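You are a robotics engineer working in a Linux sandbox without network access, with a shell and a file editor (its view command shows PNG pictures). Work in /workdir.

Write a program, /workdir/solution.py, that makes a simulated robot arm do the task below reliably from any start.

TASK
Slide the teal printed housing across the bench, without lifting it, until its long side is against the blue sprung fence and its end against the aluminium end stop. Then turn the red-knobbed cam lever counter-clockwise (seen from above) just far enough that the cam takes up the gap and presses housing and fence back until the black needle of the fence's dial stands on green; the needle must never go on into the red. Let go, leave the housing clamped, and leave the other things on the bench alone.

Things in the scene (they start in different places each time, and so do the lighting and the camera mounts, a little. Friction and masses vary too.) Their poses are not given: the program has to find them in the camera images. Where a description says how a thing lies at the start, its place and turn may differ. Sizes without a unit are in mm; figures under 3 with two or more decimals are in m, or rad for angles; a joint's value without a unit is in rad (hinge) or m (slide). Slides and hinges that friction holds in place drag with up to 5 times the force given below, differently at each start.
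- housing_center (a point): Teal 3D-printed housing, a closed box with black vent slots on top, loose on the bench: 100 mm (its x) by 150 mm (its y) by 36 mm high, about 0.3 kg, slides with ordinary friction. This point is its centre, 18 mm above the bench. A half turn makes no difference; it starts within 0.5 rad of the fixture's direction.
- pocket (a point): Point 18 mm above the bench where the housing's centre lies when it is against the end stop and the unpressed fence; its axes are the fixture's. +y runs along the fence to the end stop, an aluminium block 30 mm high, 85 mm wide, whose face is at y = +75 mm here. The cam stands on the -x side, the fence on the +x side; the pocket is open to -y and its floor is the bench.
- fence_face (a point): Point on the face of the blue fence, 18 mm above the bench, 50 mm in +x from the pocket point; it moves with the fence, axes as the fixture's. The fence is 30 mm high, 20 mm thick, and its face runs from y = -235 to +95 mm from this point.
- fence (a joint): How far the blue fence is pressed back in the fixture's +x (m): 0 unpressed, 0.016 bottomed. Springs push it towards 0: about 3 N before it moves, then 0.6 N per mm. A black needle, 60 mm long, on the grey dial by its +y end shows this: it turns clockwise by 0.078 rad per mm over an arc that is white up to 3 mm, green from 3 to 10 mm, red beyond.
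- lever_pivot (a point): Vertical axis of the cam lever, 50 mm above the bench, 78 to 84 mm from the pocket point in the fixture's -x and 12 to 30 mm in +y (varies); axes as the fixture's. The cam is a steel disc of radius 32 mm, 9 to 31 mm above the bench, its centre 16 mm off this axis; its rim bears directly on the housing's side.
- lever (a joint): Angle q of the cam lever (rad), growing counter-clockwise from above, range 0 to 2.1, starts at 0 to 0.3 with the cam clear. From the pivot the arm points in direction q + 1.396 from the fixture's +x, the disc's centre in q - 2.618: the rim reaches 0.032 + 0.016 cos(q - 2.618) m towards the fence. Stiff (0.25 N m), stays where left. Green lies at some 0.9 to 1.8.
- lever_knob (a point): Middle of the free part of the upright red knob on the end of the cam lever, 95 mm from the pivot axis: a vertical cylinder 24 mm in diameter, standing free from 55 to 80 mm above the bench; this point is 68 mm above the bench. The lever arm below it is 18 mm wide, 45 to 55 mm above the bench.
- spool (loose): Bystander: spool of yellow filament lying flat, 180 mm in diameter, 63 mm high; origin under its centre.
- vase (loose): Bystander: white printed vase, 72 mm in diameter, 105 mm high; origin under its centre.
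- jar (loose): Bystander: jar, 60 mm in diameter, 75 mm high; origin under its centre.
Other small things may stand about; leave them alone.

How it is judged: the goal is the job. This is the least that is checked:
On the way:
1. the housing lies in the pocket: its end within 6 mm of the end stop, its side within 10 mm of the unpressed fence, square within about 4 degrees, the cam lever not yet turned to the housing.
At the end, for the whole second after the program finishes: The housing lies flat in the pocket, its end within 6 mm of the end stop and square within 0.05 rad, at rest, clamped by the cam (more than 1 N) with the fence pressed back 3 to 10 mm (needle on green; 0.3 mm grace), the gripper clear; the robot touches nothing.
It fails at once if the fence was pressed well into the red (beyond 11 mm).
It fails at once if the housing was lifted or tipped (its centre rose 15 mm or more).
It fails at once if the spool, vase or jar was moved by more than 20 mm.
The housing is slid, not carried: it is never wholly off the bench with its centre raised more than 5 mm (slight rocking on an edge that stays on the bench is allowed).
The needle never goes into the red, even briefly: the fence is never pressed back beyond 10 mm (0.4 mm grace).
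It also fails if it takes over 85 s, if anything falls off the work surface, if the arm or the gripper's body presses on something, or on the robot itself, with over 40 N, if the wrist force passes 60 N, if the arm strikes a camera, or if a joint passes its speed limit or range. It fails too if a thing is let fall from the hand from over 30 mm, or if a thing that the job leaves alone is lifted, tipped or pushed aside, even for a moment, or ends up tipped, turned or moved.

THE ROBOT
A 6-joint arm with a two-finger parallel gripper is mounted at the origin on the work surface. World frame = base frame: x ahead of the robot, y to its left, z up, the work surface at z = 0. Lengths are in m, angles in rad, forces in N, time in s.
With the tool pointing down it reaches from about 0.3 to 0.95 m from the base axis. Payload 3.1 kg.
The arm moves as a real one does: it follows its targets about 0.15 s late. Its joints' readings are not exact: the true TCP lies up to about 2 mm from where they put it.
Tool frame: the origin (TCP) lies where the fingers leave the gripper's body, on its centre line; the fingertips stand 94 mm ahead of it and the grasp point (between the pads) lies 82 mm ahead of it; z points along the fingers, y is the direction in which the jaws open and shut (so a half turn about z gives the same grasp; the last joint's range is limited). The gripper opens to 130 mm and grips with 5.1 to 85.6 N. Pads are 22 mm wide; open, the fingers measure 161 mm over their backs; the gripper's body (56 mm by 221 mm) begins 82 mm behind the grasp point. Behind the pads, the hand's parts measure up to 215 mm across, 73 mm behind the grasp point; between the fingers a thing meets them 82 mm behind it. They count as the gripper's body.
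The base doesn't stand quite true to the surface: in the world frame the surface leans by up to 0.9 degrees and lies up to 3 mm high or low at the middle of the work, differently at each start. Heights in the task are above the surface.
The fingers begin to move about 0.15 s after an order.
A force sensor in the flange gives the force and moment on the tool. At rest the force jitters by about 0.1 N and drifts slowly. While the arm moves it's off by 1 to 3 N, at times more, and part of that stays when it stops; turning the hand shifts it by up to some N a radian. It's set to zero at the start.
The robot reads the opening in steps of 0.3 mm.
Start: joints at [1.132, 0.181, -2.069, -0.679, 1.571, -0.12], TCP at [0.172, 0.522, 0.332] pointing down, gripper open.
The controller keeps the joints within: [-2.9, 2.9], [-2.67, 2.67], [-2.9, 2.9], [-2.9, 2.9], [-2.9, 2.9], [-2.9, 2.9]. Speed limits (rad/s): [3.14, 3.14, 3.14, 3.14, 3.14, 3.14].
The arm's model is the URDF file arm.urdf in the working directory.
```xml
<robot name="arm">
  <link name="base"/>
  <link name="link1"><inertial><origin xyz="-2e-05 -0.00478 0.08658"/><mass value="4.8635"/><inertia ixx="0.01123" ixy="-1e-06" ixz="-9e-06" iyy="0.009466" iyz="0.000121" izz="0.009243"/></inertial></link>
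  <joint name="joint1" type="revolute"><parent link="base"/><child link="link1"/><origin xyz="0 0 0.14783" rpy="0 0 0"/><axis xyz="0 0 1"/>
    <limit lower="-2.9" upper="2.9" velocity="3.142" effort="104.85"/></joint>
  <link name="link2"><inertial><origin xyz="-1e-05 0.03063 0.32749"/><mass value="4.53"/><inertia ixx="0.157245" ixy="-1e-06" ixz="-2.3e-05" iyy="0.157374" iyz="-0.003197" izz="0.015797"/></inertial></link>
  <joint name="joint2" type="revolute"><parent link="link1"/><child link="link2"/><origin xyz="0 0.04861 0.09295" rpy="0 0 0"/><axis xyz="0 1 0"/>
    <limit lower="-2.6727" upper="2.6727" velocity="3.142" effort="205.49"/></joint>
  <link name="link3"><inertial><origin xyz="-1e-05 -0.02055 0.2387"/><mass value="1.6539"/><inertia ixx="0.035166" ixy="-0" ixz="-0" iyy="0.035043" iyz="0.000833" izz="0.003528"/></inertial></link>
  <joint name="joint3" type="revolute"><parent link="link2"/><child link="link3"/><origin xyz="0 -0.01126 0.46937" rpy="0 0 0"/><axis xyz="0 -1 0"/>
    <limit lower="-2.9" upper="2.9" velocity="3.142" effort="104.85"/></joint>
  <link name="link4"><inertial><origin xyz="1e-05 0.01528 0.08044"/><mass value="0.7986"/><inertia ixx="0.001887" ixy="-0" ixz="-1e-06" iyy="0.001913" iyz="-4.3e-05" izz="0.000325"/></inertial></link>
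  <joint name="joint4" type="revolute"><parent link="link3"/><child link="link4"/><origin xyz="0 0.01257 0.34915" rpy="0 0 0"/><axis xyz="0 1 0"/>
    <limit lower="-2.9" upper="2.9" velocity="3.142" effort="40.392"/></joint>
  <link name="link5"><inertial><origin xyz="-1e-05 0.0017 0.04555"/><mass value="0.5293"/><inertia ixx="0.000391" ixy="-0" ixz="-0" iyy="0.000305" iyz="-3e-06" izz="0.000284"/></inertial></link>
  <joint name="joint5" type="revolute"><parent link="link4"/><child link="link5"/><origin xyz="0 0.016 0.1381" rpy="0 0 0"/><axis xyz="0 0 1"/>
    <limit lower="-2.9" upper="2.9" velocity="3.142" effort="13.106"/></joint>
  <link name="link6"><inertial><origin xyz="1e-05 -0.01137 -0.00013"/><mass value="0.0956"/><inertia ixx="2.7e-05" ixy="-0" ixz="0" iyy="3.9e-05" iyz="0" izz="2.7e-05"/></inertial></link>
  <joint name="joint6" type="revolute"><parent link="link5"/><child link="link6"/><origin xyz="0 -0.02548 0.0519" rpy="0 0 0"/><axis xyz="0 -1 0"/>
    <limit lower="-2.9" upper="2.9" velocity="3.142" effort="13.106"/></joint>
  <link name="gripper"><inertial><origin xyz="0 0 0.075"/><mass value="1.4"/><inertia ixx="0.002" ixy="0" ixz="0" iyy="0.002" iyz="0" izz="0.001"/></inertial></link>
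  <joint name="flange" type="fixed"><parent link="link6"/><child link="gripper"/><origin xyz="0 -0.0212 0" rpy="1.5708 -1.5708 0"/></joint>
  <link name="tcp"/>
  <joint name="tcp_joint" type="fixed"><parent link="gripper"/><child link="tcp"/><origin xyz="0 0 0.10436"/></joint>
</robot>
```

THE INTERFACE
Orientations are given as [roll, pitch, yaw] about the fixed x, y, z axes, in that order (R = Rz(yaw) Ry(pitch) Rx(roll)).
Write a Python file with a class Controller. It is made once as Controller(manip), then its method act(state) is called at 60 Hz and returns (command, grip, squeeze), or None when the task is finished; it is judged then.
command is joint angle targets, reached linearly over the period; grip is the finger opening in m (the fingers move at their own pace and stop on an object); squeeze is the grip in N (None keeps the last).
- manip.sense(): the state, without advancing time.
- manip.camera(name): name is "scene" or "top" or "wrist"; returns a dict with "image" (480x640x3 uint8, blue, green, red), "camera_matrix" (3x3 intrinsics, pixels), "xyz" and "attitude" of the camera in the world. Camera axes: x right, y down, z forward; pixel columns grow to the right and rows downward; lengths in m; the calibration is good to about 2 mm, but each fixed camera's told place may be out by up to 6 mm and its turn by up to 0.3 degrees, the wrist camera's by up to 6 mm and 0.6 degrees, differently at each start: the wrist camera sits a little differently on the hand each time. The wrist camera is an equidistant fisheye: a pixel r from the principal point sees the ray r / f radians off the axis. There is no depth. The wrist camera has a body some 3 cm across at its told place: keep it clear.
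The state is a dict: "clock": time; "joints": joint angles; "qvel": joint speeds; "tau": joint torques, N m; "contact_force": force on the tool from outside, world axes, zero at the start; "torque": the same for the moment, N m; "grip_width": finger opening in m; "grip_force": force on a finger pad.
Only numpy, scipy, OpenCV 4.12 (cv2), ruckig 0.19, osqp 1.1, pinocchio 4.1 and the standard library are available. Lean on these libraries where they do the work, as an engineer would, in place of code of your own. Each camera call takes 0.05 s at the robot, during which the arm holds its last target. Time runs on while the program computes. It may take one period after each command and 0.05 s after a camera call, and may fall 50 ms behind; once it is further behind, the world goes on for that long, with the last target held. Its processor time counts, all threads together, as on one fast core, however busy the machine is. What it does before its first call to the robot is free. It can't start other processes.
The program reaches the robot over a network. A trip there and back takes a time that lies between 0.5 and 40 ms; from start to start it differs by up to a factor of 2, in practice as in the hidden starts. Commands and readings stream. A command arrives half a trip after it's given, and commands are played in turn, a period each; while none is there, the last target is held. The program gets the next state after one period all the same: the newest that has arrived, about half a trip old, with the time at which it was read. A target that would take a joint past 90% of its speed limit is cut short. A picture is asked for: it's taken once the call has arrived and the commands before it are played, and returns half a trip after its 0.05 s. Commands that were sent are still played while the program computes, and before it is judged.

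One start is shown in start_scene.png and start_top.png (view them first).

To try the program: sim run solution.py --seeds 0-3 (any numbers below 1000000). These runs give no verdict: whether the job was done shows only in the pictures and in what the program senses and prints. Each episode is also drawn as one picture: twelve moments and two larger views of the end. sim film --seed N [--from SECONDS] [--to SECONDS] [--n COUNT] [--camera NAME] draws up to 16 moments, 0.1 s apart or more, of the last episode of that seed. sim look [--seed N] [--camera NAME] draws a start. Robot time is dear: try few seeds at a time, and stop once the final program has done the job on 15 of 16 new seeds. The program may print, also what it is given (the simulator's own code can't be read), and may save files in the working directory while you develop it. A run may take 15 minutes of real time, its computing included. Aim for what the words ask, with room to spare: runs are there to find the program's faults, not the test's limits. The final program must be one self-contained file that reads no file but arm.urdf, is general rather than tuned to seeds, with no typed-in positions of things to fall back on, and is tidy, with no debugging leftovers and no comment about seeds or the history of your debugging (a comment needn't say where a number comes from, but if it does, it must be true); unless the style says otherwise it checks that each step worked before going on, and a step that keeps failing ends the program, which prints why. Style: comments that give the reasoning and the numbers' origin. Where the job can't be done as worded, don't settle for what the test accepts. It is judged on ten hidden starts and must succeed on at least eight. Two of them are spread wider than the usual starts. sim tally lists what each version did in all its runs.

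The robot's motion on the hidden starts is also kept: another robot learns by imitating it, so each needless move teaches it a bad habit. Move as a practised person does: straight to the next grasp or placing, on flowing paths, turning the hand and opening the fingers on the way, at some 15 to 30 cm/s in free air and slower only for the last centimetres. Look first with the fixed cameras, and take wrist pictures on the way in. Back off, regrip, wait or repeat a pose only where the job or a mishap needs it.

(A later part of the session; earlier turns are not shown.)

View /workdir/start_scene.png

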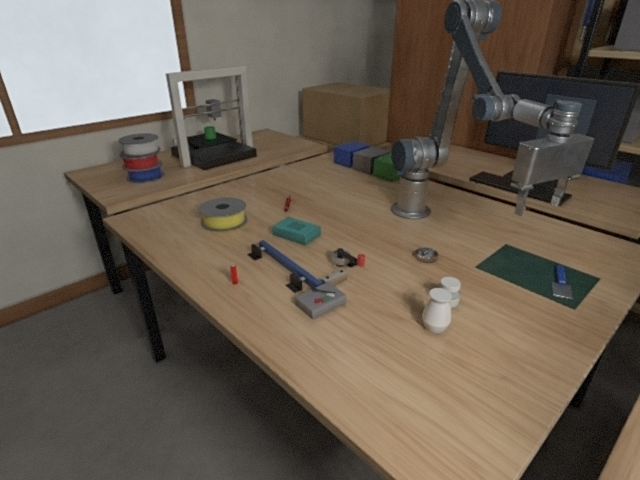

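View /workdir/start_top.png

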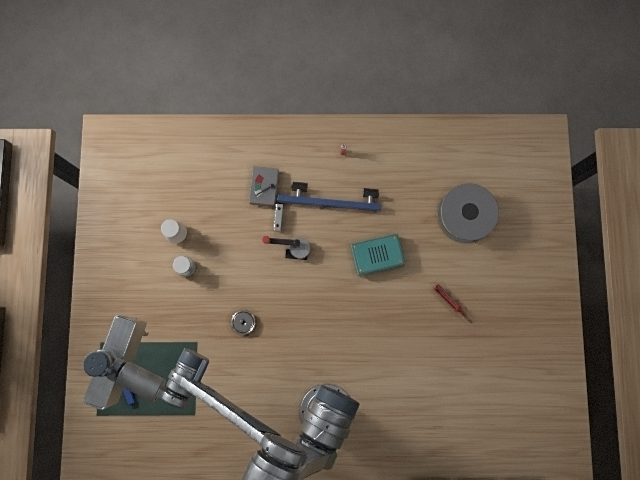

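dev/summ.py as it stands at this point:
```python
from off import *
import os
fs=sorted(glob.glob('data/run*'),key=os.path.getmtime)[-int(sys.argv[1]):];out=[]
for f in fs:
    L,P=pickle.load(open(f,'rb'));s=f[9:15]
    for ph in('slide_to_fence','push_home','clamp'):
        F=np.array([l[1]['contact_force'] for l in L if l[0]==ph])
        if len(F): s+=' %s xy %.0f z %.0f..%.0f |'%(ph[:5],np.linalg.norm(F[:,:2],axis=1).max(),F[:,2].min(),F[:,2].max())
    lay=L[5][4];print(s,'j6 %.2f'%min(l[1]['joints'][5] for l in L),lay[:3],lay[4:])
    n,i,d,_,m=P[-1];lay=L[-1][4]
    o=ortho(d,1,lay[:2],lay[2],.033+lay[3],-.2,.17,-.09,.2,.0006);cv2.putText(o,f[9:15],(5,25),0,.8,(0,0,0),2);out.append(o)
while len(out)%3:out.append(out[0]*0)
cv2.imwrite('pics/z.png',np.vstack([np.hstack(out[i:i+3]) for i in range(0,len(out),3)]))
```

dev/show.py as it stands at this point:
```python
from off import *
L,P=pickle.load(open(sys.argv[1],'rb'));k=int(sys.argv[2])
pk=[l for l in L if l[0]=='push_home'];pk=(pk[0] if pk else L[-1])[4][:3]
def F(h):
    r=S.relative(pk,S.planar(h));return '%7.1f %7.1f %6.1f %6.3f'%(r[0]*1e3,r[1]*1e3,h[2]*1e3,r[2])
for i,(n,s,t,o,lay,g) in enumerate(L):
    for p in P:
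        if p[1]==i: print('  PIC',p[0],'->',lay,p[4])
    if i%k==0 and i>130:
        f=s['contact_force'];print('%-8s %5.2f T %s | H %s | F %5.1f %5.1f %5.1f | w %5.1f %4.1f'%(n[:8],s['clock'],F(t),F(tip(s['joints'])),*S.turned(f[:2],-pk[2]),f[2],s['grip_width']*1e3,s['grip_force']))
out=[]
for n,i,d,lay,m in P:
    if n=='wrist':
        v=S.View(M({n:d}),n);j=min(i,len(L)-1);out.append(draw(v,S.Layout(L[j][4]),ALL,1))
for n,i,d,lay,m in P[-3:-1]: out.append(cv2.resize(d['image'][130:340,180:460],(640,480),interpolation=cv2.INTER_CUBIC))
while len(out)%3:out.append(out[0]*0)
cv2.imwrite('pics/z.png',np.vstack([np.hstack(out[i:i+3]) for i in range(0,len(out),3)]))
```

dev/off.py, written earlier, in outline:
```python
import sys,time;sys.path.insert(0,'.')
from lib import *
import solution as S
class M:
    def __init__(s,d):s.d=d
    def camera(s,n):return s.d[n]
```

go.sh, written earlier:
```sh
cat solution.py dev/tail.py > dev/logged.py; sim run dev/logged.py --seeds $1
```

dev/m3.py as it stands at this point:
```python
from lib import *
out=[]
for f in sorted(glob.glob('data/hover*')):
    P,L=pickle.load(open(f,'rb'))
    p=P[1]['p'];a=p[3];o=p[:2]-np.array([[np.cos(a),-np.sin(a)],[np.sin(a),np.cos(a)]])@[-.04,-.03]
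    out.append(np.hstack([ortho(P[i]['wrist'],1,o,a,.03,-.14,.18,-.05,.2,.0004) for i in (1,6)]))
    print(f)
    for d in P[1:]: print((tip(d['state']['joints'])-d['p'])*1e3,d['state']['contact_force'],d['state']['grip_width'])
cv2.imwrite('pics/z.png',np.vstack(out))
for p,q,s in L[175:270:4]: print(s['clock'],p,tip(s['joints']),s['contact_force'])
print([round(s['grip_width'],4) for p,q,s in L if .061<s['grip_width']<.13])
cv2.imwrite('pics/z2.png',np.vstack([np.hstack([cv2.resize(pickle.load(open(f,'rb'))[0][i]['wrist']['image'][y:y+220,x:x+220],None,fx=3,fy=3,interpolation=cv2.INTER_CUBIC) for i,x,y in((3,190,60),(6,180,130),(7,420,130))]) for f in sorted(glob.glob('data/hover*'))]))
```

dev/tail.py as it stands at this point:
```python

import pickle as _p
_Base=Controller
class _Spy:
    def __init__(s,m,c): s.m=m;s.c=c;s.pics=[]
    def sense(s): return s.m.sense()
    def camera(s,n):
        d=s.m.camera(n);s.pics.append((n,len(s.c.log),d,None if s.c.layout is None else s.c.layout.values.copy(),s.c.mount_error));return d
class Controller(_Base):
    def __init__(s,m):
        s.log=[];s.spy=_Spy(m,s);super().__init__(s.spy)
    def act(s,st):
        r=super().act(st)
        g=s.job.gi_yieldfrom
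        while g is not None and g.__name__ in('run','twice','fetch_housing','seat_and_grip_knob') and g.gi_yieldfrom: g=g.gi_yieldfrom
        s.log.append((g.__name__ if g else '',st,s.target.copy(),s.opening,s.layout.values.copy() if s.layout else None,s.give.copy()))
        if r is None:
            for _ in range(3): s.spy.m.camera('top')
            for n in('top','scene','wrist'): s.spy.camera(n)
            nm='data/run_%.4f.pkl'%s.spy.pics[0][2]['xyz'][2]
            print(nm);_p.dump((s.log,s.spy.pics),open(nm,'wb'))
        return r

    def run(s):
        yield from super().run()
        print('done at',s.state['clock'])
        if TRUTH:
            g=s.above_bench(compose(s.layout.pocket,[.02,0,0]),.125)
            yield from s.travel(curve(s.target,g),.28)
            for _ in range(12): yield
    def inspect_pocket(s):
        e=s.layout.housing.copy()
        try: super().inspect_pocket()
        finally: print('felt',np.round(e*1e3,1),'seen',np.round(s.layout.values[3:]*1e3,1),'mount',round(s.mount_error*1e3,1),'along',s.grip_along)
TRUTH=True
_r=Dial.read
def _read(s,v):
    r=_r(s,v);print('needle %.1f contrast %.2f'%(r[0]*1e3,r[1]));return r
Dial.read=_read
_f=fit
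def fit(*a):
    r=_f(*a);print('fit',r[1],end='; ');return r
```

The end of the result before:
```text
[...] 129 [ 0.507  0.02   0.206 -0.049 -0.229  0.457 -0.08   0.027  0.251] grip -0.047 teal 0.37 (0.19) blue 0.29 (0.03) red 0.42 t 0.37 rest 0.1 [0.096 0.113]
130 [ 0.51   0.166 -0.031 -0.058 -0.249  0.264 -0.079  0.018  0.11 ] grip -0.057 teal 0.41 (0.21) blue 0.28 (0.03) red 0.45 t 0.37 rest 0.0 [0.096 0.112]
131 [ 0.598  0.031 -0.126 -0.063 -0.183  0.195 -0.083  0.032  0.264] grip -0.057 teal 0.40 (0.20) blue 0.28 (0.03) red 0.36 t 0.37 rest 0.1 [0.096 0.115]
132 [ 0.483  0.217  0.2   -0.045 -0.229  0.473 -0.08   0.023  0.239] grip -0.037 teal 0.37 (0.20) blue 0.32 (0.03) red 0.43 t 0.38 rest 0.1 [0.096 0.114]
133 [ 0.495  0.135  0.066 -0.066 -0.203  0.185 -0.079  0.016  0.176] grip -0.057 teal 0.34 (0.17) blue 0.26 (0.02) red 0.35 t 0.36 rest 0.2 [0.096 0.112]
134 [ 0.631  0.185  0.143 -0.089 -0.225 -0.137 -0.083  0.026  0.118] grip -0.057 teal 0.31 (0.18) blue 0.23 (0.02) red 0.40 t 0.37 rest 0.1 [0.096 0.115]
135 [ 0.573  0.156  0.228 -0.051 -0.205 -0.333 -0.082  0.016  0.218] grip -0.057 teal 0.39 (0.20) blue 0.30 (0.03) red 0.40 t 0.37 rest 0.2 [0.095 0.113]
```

```bash
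cd /workdir; sed -i 's/^import pickle as _p/import pickle as _p\nnp.set_printoptions(suppress=True,linewidth=200)/; s/run_%.4f/run_%.5f/' dev/tail.py
cat >> dev/summ.py <<'E'
out=[]
for f in fs:
    L,P=pickle.load(open(f,'rb'));g=lambda p:cv2.cvtColor(p[2]['image'],cv2.COLOR_BGR2GRAY)
    a,b=g(P[0]),g(P[-3]);out.append(cv2.resize(np.dstack([a,a,b])[110:370,130:540],None,fx=1.5,fy=1.5,interpolation=cv2.INTER_CUBIC))
while len(out)%3:out.append(out[0]*0)
cv2.imwrite('pics/z2.png',np.vstack([np.hstack(out[i:i+3]) for i in range(0,len(out),3)]))
E
for s in 114-116 132 134 129; do sh dev/go.sh $s | grep -v -e drawn -e ' run$'; done; python dev/summ.py 6
```

View /workdir/pics/z.png

View /workdir/pics/z2.png

```text
seed 114: ran (17.96 s, 0.3 s of it while the program computed)
  peaks (forces smoothed over 0.04 s; joint_speed as a share of its limit): {'wrist_N': 10.35, 'joint_speed': 0.34}
  printed:
    fit [61, 55]; fit [55, 55, 13, 21, 20]; fit [68, 16]; fit [52, 3]; fit [49, 30, 14, 14, 14, 8]; felt [ 2.8  1.3 -4.2] seen [ -6.4  -5.3   0.2  -0.7 -80.6  23.4  56.8] mount -1.0 along -0.057
    Trying again: the housing lies 5 mm off the fence and -0 mm off the end stop, turned by -0.00 rad.
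    fit [49, 30, 14, 14, 15, 8]; felt [ 3.6  0.4 -3.1] seen [ -6.6  -5.2   0.1   0.7 -80.6  23.3  58.4] mount -1.0 along -0.057
    Stopped: the housing lies 5 mm off the fence and -0 mm off the end stop, turned by 0.00 rad.
    done at 15.1667
    data/run_1.88540.pkl
seed 115: ran (17.26 s, 0.28 s of it while the program computed)
  peaks (forces smoothed over 0.04 s; joint_speed as a share of its limit): {'wrist_N': 15.49, 'joint_speed': 0.47}
  printed:
    fit [68, 55]; fit [68, 55, 13, 19, 20]; fit [68, 21]; fit [52, 14]; fit [47, 25, 14, 14, 17, 14]; felt [ 3.6 -3.7 -2. ] seen [-11.2   0.4  -0.5   0.4 -84.4  12.9 257.2] mount -0.6 along -0.057
    needle 5.5 contrast 0.77
    needle 5.5 contrast 1.07
    Clamped: the needle shows 5.5 mm.
    done at 14.025
    data/run_1.88821.pkl
seed 116: ran (16.95 s, 0.29 s of it while the program computed)
  peaks (forces smoothed over 0.04 s; joint_speed as a share of its limit): {'wrist_N': 10.73, 'joint_speed': 0.43}
  printed:
    fit [68, 55]; fit [68, 55, 14, 18, 20]; fit [68, 22]; fit [51, 15]; fit [46, 25, 14, 12, 14, 13]; felt [ 3.2 -4.4 -2.3] seen [ -1.2   0.2  -0.8   2.9 -82.   22.   19.4] mount 1.9 along -0.057
    needle 6.7 contrast 1.16
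    needle 7.4 contrast 1.57
    Clamped: the needle shows 7.1 mm.
    done at 13.7333
    data/run_1.88658.pkl
seed 132: ran (17.03 s, 0.28 s of it while the program computed)
  peaks (forces smoothed over 0.04 s; joint_speed as a share of its limit): {'wrist_N': 11.66, 'joint_speed': 0.41}
  printed:
    fit [68, 55]; fit [68, 55, 14, 18, 20]; fit [68, 42]; fit [45, 28]; fit [44, 23, 15, 13, 18, 11]; felt [ 3.2  1.5 -1.5] seen [  0.4  -0.7  -1.3  -3.1 -79.4  21.3 218.7] mount -3.1 along -0.037
    needle 6.3 contrast 0.97
    needle 7.0 contrast 1.92
    Clamped: the needle shows 6.7 mm.
    done at 13.8583
    data/run_1.89961.pkl
seed 134: ran (17.55 s, 0.29 s of it while the program computed)
  peaks (forces smoothed over 0.04 s; joint_speed as a share of its limit): {'wrist_N': 10.37, 'joint_speed': 0.44}
  printed:
    fit [65, 55]; fit [62, 55, 14, 17, 20]; fit [68, 23]; fit [48, 17]; fit [45, 23, 14, 14, 16, 15]; felt [ 3.1 -2.6 -2.2] seen [ -7.6   0.5  -0.6   2.9 -82.8  25.1  89.6] mount 3.1 along -0.057
    needle 5.7 contrast 1.19
    needle 7.0 contrast 1.65
    Clamped: the needle shows 6.4 mm.
    done at 14.3417
    data/run_1.90740.pkl
seed 129: ran (17.55 s, 0.32 s of it while the program computed)
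  peaks (forces smoothed over 0.04 s; joint_speed as a share of its limit): {'wrist_N': 17.29, 'joint_speed': 0.45}
  printed:
    fit [68, 55]; fit [68, 55, 14, 22, 20]; fit [68, 42]; fit [47, 29]; fit [45, 26, 14, 14, 14, 10]; felt [ 3.2  1.1 -1.1] seen [ -4.3  -0.1  -0.5   2.  -79.8  25.6 248.6] mount 1.3 along -0.047
    needle 6.0 contrast 0.91
    needle 6.5 contrast 1.17
    Clamped: the needle shows 6.3 mm.
    done at 14.425
    data/run_1.91327.pkl
1.8882 slide xy 4 z 1..8 | push_ xy 9 z -1..1 | clamp xy 13 z -12..5 | j6 -2.81 [0.547  0.1365 0.1296] [-0.0862 -0.2175 -0.3195 -0.0829  0.0144  0.2731]
1.8854 slide xy 4 z -1..10 | push_ xy 7 z -2..1 | j6 -2.10 [ 0.6192 -0.0798  0.0827] [-0.0506 -0.2415 -0.4976 -0.0802  0.0254  0.0838]
1.8865 slide xy 3 z 0..9 | push_ xy 8 z -1..2 | clamp xy 6 z -6..7 | j6 -2.57 [0.5583 0.2412 0.1768] [-0.0815 -0.2123 -0.321  -0.0812  0.0226  0.0333]
1.8996 slide xy 5 z -0..11 | push_ xy 9 z -1..2 | clamp xy 9 z -7..6 | j6 -2.40 [0.5333 0.2121 0.1514] [-0.0448 -0.2284  0.4744 -0.0799  0.0224  0.2462]
1.9074 slide xy 6 z 1..8 | push_ xy 9 z -1..3 | clamp xy 14 z -5..5 | j6 -2.70 [0.6481 0.1486 0.1108] [-0.0874 -0.2234 -0.1441 -0.0815  0.0258  0.1042]
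1.9132 slide xy 4 z -0..10 | push_ xy 8 z -1..1 | clamp xy 11 z -16..4 | j6 -2.72 [0.5307 0.0298 0.1598] [-0.0487 -0.2291  0.4667 -0.0799  0.0266  0.2579]
```

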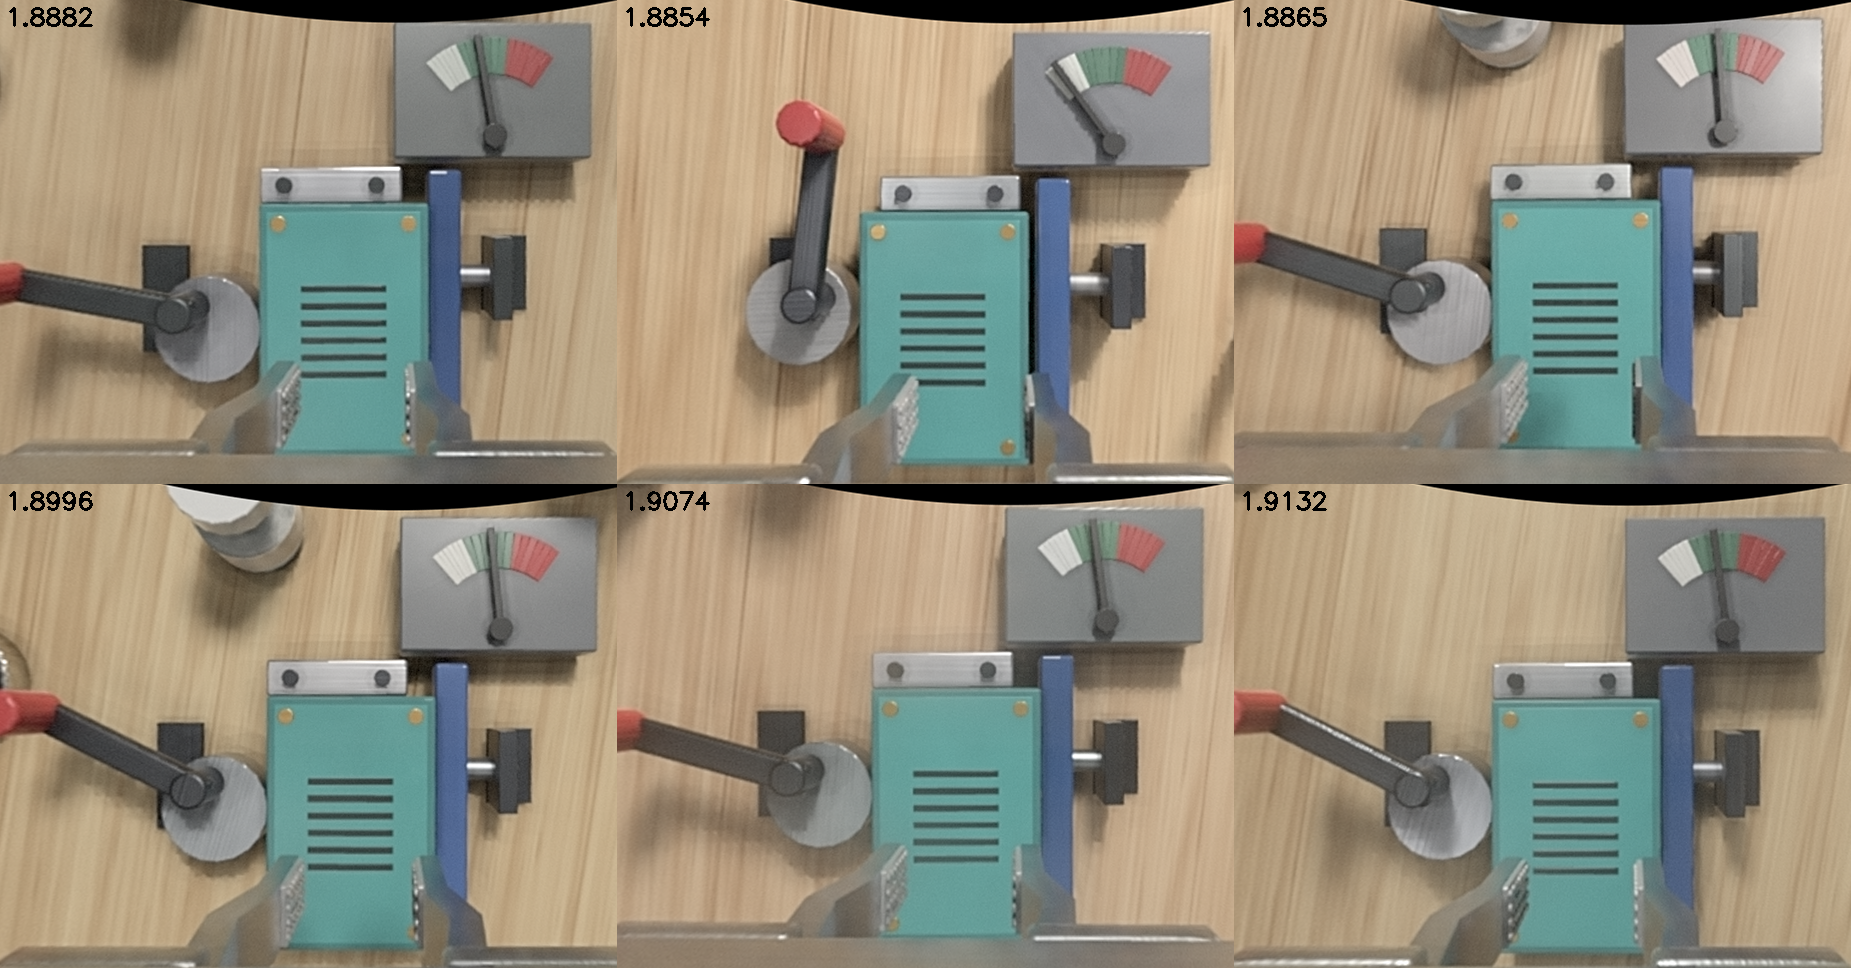

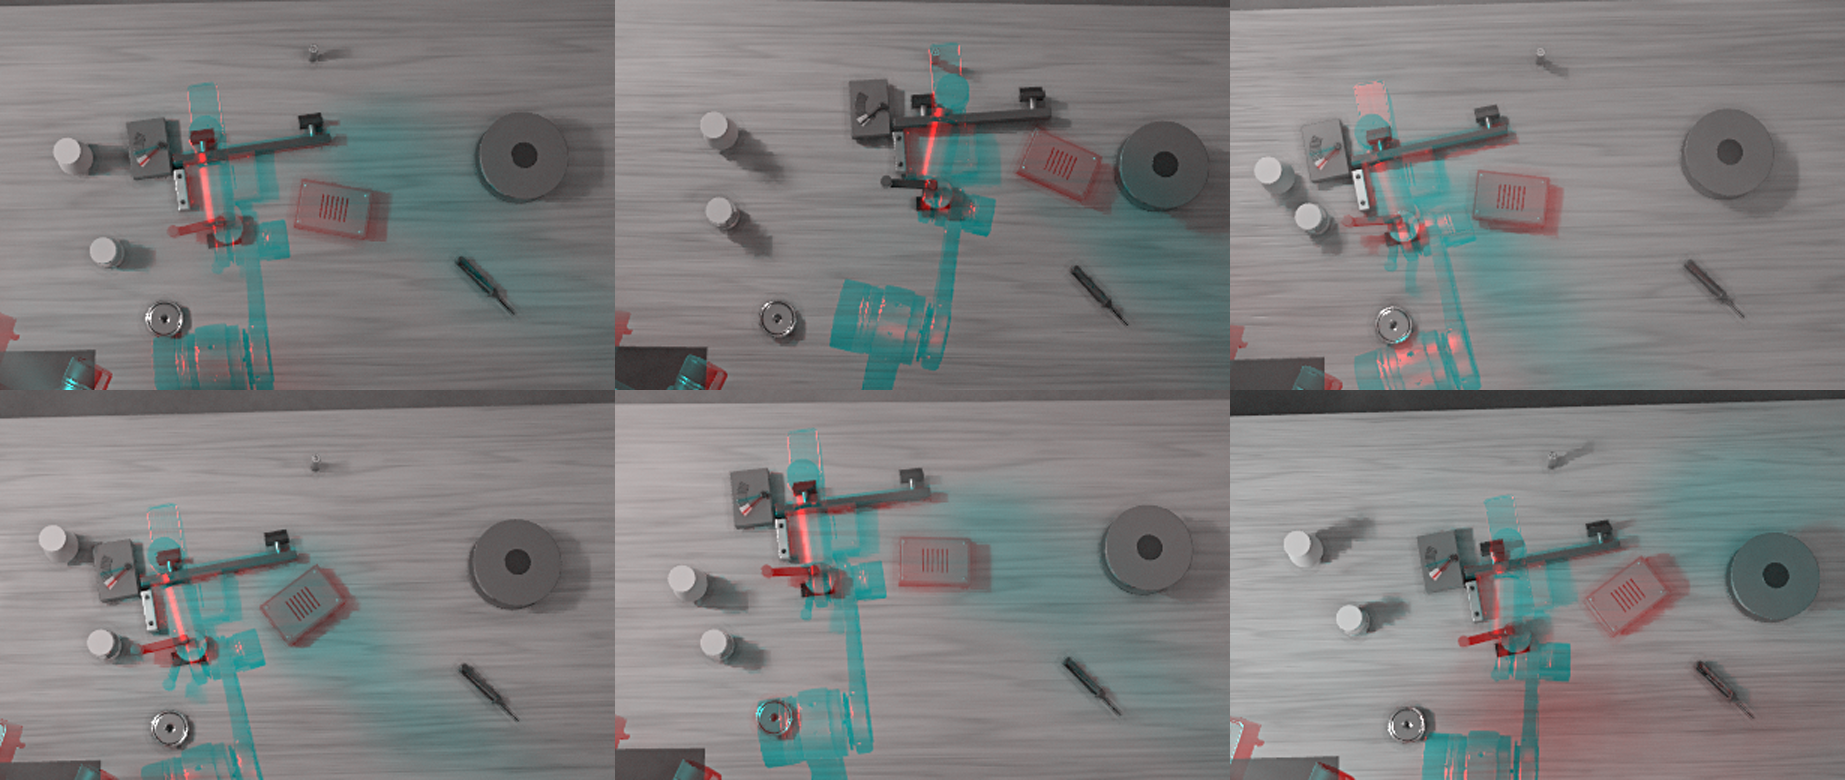

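```bash
cd /workdir; python dev/show.py data/run_1.88540.pkl 8 | grep -E "PIC|slide|get_b|push" | head -60; cat > dev/m8.py <<'E'
from off import *
for f in sorted(glob.glob('data/run*')):
    L,P=pickle.load(open(f,'rb'));W=[L[min(p[1],len(L)-1)][4] for p in P if p[0]=='wrist'][:3]
    pk=W[2][:3];print(f,'z',np.array([w[3] for w in W])*1e3,'pocket in V5 frame',[(S.relative(pk,w[:3])*1e3).round(1) for w in [L[5][4]]+W[:2]])
E
python dev/m8.py
```

View /workdir/pics/z.png

```text
  PIC top -> [ 0.6192 -0.0798  0.0827  0.     -0.0506 -0.2415 -0.4976 -0.0802  0.0254  0.0838] 0.0
  PIC scene -> [ 0.6192 -0.0798  0.0827  0.     -0.0506 -0.2415 -0.4976 -0.0802  0.0254  0.0838] 0.0
  PIC wrist -> [ 0.6242 -0.0703  0.089  -0.0053 -0.0521 -0.2416 -0.4931 -0.0802  0.0254  0.0838] 0.0
  PIC wrist -> [ 0.6231 -0.0699  0.09   -0.0045 -0.0515 -0.2413 -0.4855 -0.0802  0.0254  0.0838] 0.0
slide_to  5.73 T   -77.9  -291.4   13.7 -0.491 | H   -79.0  -293.5   13.9 -0.496 | F  -0.8  -0.4   0.5 | w 100.0 14.0
slide_to  5.87 T   -73.1  -283.0   13.4 -0.460 | H   -78.3  -292.4   13.8 -0.494 | F  -0.6  -2.2   2.3 | w 100.0 14.0
slide_to  6.00 T   -64.2  -267.2   13.4 -0.402 | H   -74.0  -286.0   13.8 -0.463 | F  -2.2  -2.9   8.7 | w 100.0 13.9
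slide_to  6.13 T   -54.8  -250.6   13.7 -0.341 | H   -66.0  -272.7   13.7 -0.414 | F  -2.0  -3.1   9.1 | w 100.0 13.9
slide_to  6.27 T   -45.4  -234.1   14.0 -0.280 | H   -56.9  -256.3   13.6 -0.355 | F  -1.0  -2.6   8.9 | w 100.0 13.9
slide_to  6.40 T   -36.1  -217.5   14.2 -0.219 | H   -47.7  -239.5   13.5 -0.294 | F  -1.8  -1.6   6.5 | w 100.0 13.9
slide_to  6.53 T   -26.8  -201.0   14.3 -0.159 | H   -38.3  -222.6   13.4 -0.233 | F  -0.6  -1.5   4.8 | w 100.0 14.0
slide_to  6.67 T   -20.3  -189.6   14.3 -0.117 | H   -29.1  -206.1   13.3 -0.173 | F  -2.5  -0.5   3.9 | w 100.0 14.0
slide_to  6.80 T   -19.0  -187.3   14.2 -0.109 | H   -22.1  -192.9   13.2 -0.129 | F  -0.8   0.8   2.3 | w 100.0 14.0
slide_to  6.93 T   -19.0  -187.3   14.2 -0.109 | H   -18.7  -186.1   13.2 -0.109 | F   0.2   1.0  -0.5 | w 100.0 14.0
get_behi  7.07 T   -19.0  -187.4   14.2 -0.109 | H   -18.7  -185.9   13.4 -0.108 | F  -0.4   0.2  -0.7 | w 107.2  0.0
get_behi  7.20 T   -19.6  -193.2   14.2 -0.107 | H   -19.2  -186.9   13.6 -0.108 | F   0.3   0.9   0.3 | w 109.8  0.0
get_behi  7.33 T   -21.1  -208.6   14.0 -0.104 | H   -19.3  -189.0   13.9 -0.104 | F  -0.3   3.1  -1.0 | w 110.0  0.0
get_behi  7.47 T   -22.5  -222.2   13.8 -0.101 | H   -19.9  -203.6   15.4 -0.102 | F  -0.1   1.2  -0.5 | w 110.0  0.0
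get_behi  7.60 T   -22.8  -225.5   13.8 -0.100 | H   -22.9  -219.9   14.7 -0.104 | F   0.5   0.9  -0.3 | w 110.0  0.0
get_behi  7.73 T   -22.8  -225.5   13.8 -0.100 | H   -24.1  -226.2   14.1 -0.103 | F  -0.4   0.7  -0.3 | w  97.7  0.0
push_hom  7.87 T   -22.5  -223.2   13.8 -0.100 | H   -23.6  -226.3   13.9 -0.102 | F   0.4   1.4  -0.5 | w  63.0  0.0
push_hom  8.00 T   -20.3  -210.7   13.8 -0.095 | H   -22.9  -225.0   13.8 -0.101 | F  -0.1  -0.1  -0.3 | w  56.6  0.0
push_hom  8.13 T   -16.0  -194.0   13.8 -0.081 | H   -21.3  -214.0   12.0 -0.097 | F  -0.2  -0.3  -0.7 | w  56.0  0.0
push_hom  8.27 T   -11.0  -177.5   13.8 -0.061 | H   -17.2  -198.0   12.4 -0.085 | F  -0.4   0.3  -1.5 | w  56.0  0.2
push_hom  8.40 T    -5.7  -161.2   13.8 -0.038 | H   -12.1  -181.3   13.1 -0.065 | F   0.0   1.9  -1.4 | w  56.0  0.3
push_hom  8.53 T    -1.0  -144.7   13.8 -0.017 | H    -6.8  -164.7   13.5 -0.043 | F  -0.4  -0.4  -1.4 | w  56.0  0.3
push_hom  8.67 T     1.9  -127.6   13.8 -0.005 | H    -2.0  -148.3   13.7 -0.023 | F  -0.5  -0.1  -0.3 | w  56.0  0.3
push_hom  8.80 T     2.8  -110.4   13.8 -0.001 | H     1.2  -131.4   13.8 -0.008 | F  -0.2   0.8  -0.7 | w  56.0  0.4
push_hom  8.93 T     3.0   -98.7   13.8 -0.000 | H     2.5  -114.6   13.8 -0.002 | F  -0.4   0.8  -0.2 | w  56.0  0.4
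push_hom  9.07 T     3.0   -95.0   13.8 -0.000 | H     3.1  -101.4   13.8  0.001 | F  -1.1   0.2  -0.8 | w  56.0  0.4
push_hom  9.20 T     3.0   -92.1   13.8 -0.000 | H     3.6   -94.7   13.8  0.003 | F  -0.8   1.0  -1.3 | w  56.0  0.3
push_hom  9.33 T     3.0   -89.2   13.8 -0.000 | H     3.2   -92.8   13.8  0.000 | F   0.4   1.1  -0.5 | w  56.0  0.2
push_hom  9.47 T     3.0   -86.2   13.8 -0.000 | H     2.7   -91.1   13.9 -0.001 | F   0.0   0.6  -0.1 | w  56.0  0.4
push_hom  9.60 T     3.0   -83.3   13.8 -0.000 | H     2.8   -87.8   13.9 -0.001 | F  -0.3   0.2  -0.6 | w  56.0  0.4
push_hom  9.73 T     3.0   -80.4   13.8 -0.000 | H     2.8   -84.8   13.9 -0.001 | F  -0.9  -3.2  -1.0 | w  56.0  2.4
  PIC wrist -> [ 0.6235 -0.0688  0.0854 -0.0064 -0.0053  0.0002 -0.0007 -0.0806  0.0234  0.0568] -0.0009999681794656927
get_behi 11.13 T   -50.3    56.4  128.8 -0.444 | H   -44.0    44.4  129.1 -0.402 | F  -0.8   2.6  -0.0 | w  42.0  0.0
get_behi 11.27 T   -48.4    49.8  128.7 -0.425 | H   -47.8    54.9  129.9 -0.431 | F  -0.2   1.1   0.4 | w  44.2  0.0
get_behi 11.40 T   -43.5    33.4  128.3 -0.377 | H   -48.3    52.0  129.8 -0.422 | F  -1.0   1.1  -0.8 | w  55.2  0.0
get_behi 11.53 T   -38.0    15.0  127.3 -0.323 | H   -44.3    38.5  130.0 -0.385 | F  -1.0   1.3   0.1 | w  56.0  0.0
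get_behi 11.67 T   -32.5    -3.4  125.4 -0.270 | H   -39.1    20.9  129.1 -0.335 | F  -0.6   0.4  -0.1 | w  56.0  0.0
get_behi 11.80 T   -27.1   -21.7  122.3 -0.217 | H   -33.8     2.0  127.4 -0.282 | F   0.2   1.1  -0.9 | w  56.0  0.0
get_behi 11.93 T   -21.7   -39.6  117.5 -0.165 | H   -29.0   -18.5  124.6 -0.230 | F  -0.5  -0.1   0.2 | w  56.0  0.0
get_behi 12.07 T   -16.6   -56.8  110.3 -0.115 | H   -23.6   -36.5  120.2 -0.177 | F   0.3   1.9  -0.6 | w  56.0  0.0
get_behi 12.20 T   -12.0   -72.3   99.5 -0.070 | H   -19.2   -53.5  113.0 -0.125 | F   0.1   2.0  -0.2 | w  56.0  0.0
get_behi 12.33 T    -8.5   -84.1   84.2 -0.036 | H   -14.6   -69.3  102.9 -0.079 | F  -0.2   1.5   0.4 | w  56.0  0.0
get_behi 12.47 T    -6.5   -91.0   65.8 -0.016 | H   -10.9   -82.0   88.8 -0.043 | F   0.0   0.9  -0.2 | w  56.0  0.0
get_behi 12.60 T    -5.6   -93.9   46.0 -0.008 | H    -8.5   -90.1   71.2 -0.020 | F  -0.7   1.5  -0.8 | w  56.0  0.0
get_behi 12.73 T    -5.4   -94.6   26.5 -0.005 | H    -6.8   -94.3   52.2 -0.008 | F  -0.0   1.1   0.8 | w  56.0  0.0
get_behi 12.87 T    -5.4   -94.7   14.5 -0.005 | H    -5.0   -96.4   33.9 -0.004 | F  -0.2   1.6   0.0 | w  56.0  0.0
get_behi 13.00 T    -5.4   -94.7   12.8 -0.005 | H    -5.3   -96.2   19.8 -0.004 | F   0.4   1.8  -1.0 | w  56.0  0.0
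push_hom 13.13 T    -4.0   -93.8   12.8 -0.005 | H    -5.3   -95.9   14.8 -0.004 | F   0.1   1.2  -0.4 | w  56.0  0.0
push_hom 13.27 T    -1.6   -92.2   12.8 -0.005 | H    -5.3   -95.0   13.1 -0.006 | F  -0.3   1.2  -0.3 | w  56.0  0.0
push_hom 13.40 T     0.7   -90.4   12.8 -0.005 | H    -2.8   -93.2   13.0 -0.006 | F  -0.8   1.1   0.3 | w  56.0  0.0
push_hom 13.53 T     2.6   -88.1   12.8 -0.005 | H    -0.1   -91.1   13.0 -0.005 | F  -0.4   1.0  -0.5 | w  56.0  0.0
push_hom 13.67 T     3.0   -85.2   12.8 -0.005 | H     1.9   -88.7   12.9 -0.005 | F  -0.5   1.3   0.1 | w  56.0  0.0
push_hom 13.80 T     3.0   -82.3   12.8 -0.005 | H     2.9   -85.9   12.8 -0.004 | F  -0.1   0.7  -0.8 | w  56.0  0.0
push_hom 13.93 T     3.1   -79.4   12.8 -0.005 | H     3.4   -84.6   12.9 -0.008 | F  -1.1  -4.9  -1.7 | w  56.0  2.9
  PIC wrist -> [ 0.6234 -0.0685  0.085  -0.0066 -0.0052  0.0001  0.0007 -0.0806  0.0233  0.0584] -0.0009999681794656927
data/run_1.88540.pkl z [-5.2893 -4.4778 -6.4403] pocket in V5 frame [array([ -5.2, -10.6,  -2.7]), array([ 0.6, -1.6,  3.6]), array([-0.5, -1.1,  4.6])]
data/run_1.88658.pkl z [-4.4976 -1.6234 -1.2049] pocket in V5 frame [array([-3.5,  3.2,  4.4]), array([ 5.8,  4.3, -2.2]), array([ 8.3,  3.6, -7.8])]
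data/run_1.88821.pkl z [ -9.8196  -8.8868 -11.1715] pocket in V5 frame [array([ 1.5, -2.3,  4.7]), array([3.7, 3.2, 2. ]), array([ 5.2,  3.1, -8.6])]
data/run_1.8947.pkl z [-2.9146 -1.9914  0.5788] pocket in V5 frame [array([ 1.7, -3.1, -4.9]), array([-0.6, -1.4, -2.8]), array([ 0.1, -1.5, -2. ])]
data/run_1.89961.pkl z [-1.5791  1.1605  0.3615] pocket in V5 frame [array([ 8.3, -4.8, -4.6]), array([ 6. , -1.5, -1.5]), array([ 2.9, -2.8,  0. ])]
data/run_1.9023.pkl z [-8.3363 -7.0426 -6.0537] pocket in V5 frame [array([-0.8, -0.7, -0.6]), array([ 7.1,  3.3, -2.8]), array([ 4.7,  4. , -5.6])]
data/run_1.90740.pkl z [-10.9219  -8.9208  -7.5511] pocket in V5 frame [array([ -3.8, -10.2,   6. ]), array([1.7, 2.4, 0.1]), array([ 4.8,  2. , -2.7])]
data/run_1.9108.pkl z [-4.6202 -3.4265 -2.9615] pocket in V5 frame [array([ 0.2, -8.4,  1. ]), array([ 2.4, -0.9,  2.6]), array([ 2.5, -1. ,  0.1])]
data/run_1.9110.pkl z [2.5319 3.6283 3.7216] pocket in V5 frame [array([-0. , -6.4, -1.9]), array([ 3.9, -0.3, -1.2]), array([ 1.2, -1.2, -1. ])]
data/run_1.91327.pkl z [-6.2422 -5.597  -4.2825] pocket in V5 frame [array([-4.1, -0.2,  6.4]), array([ 4.3, -2.1,  1.7]), array([ 6.2, -1.6,  0.4])]
data/run_1.9159.pkl z [-8.6944 -7.209  -5.4329] pocket in V5 frame [array([9.1, 1.4, 3.8]), array([ 5.1, -6.5, -2.1]), array([ 3.1, -5.9, -2.3])]
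data/run_1.9213.pkl z [-4.7937 -3.7281 -5.485 ] pocket in V5 frame [array([ -4.4,  -3.6, -12.5]), array([-0.1,  0.7,  0.8]), array([-1.1,  0.7,  0.7])]
```

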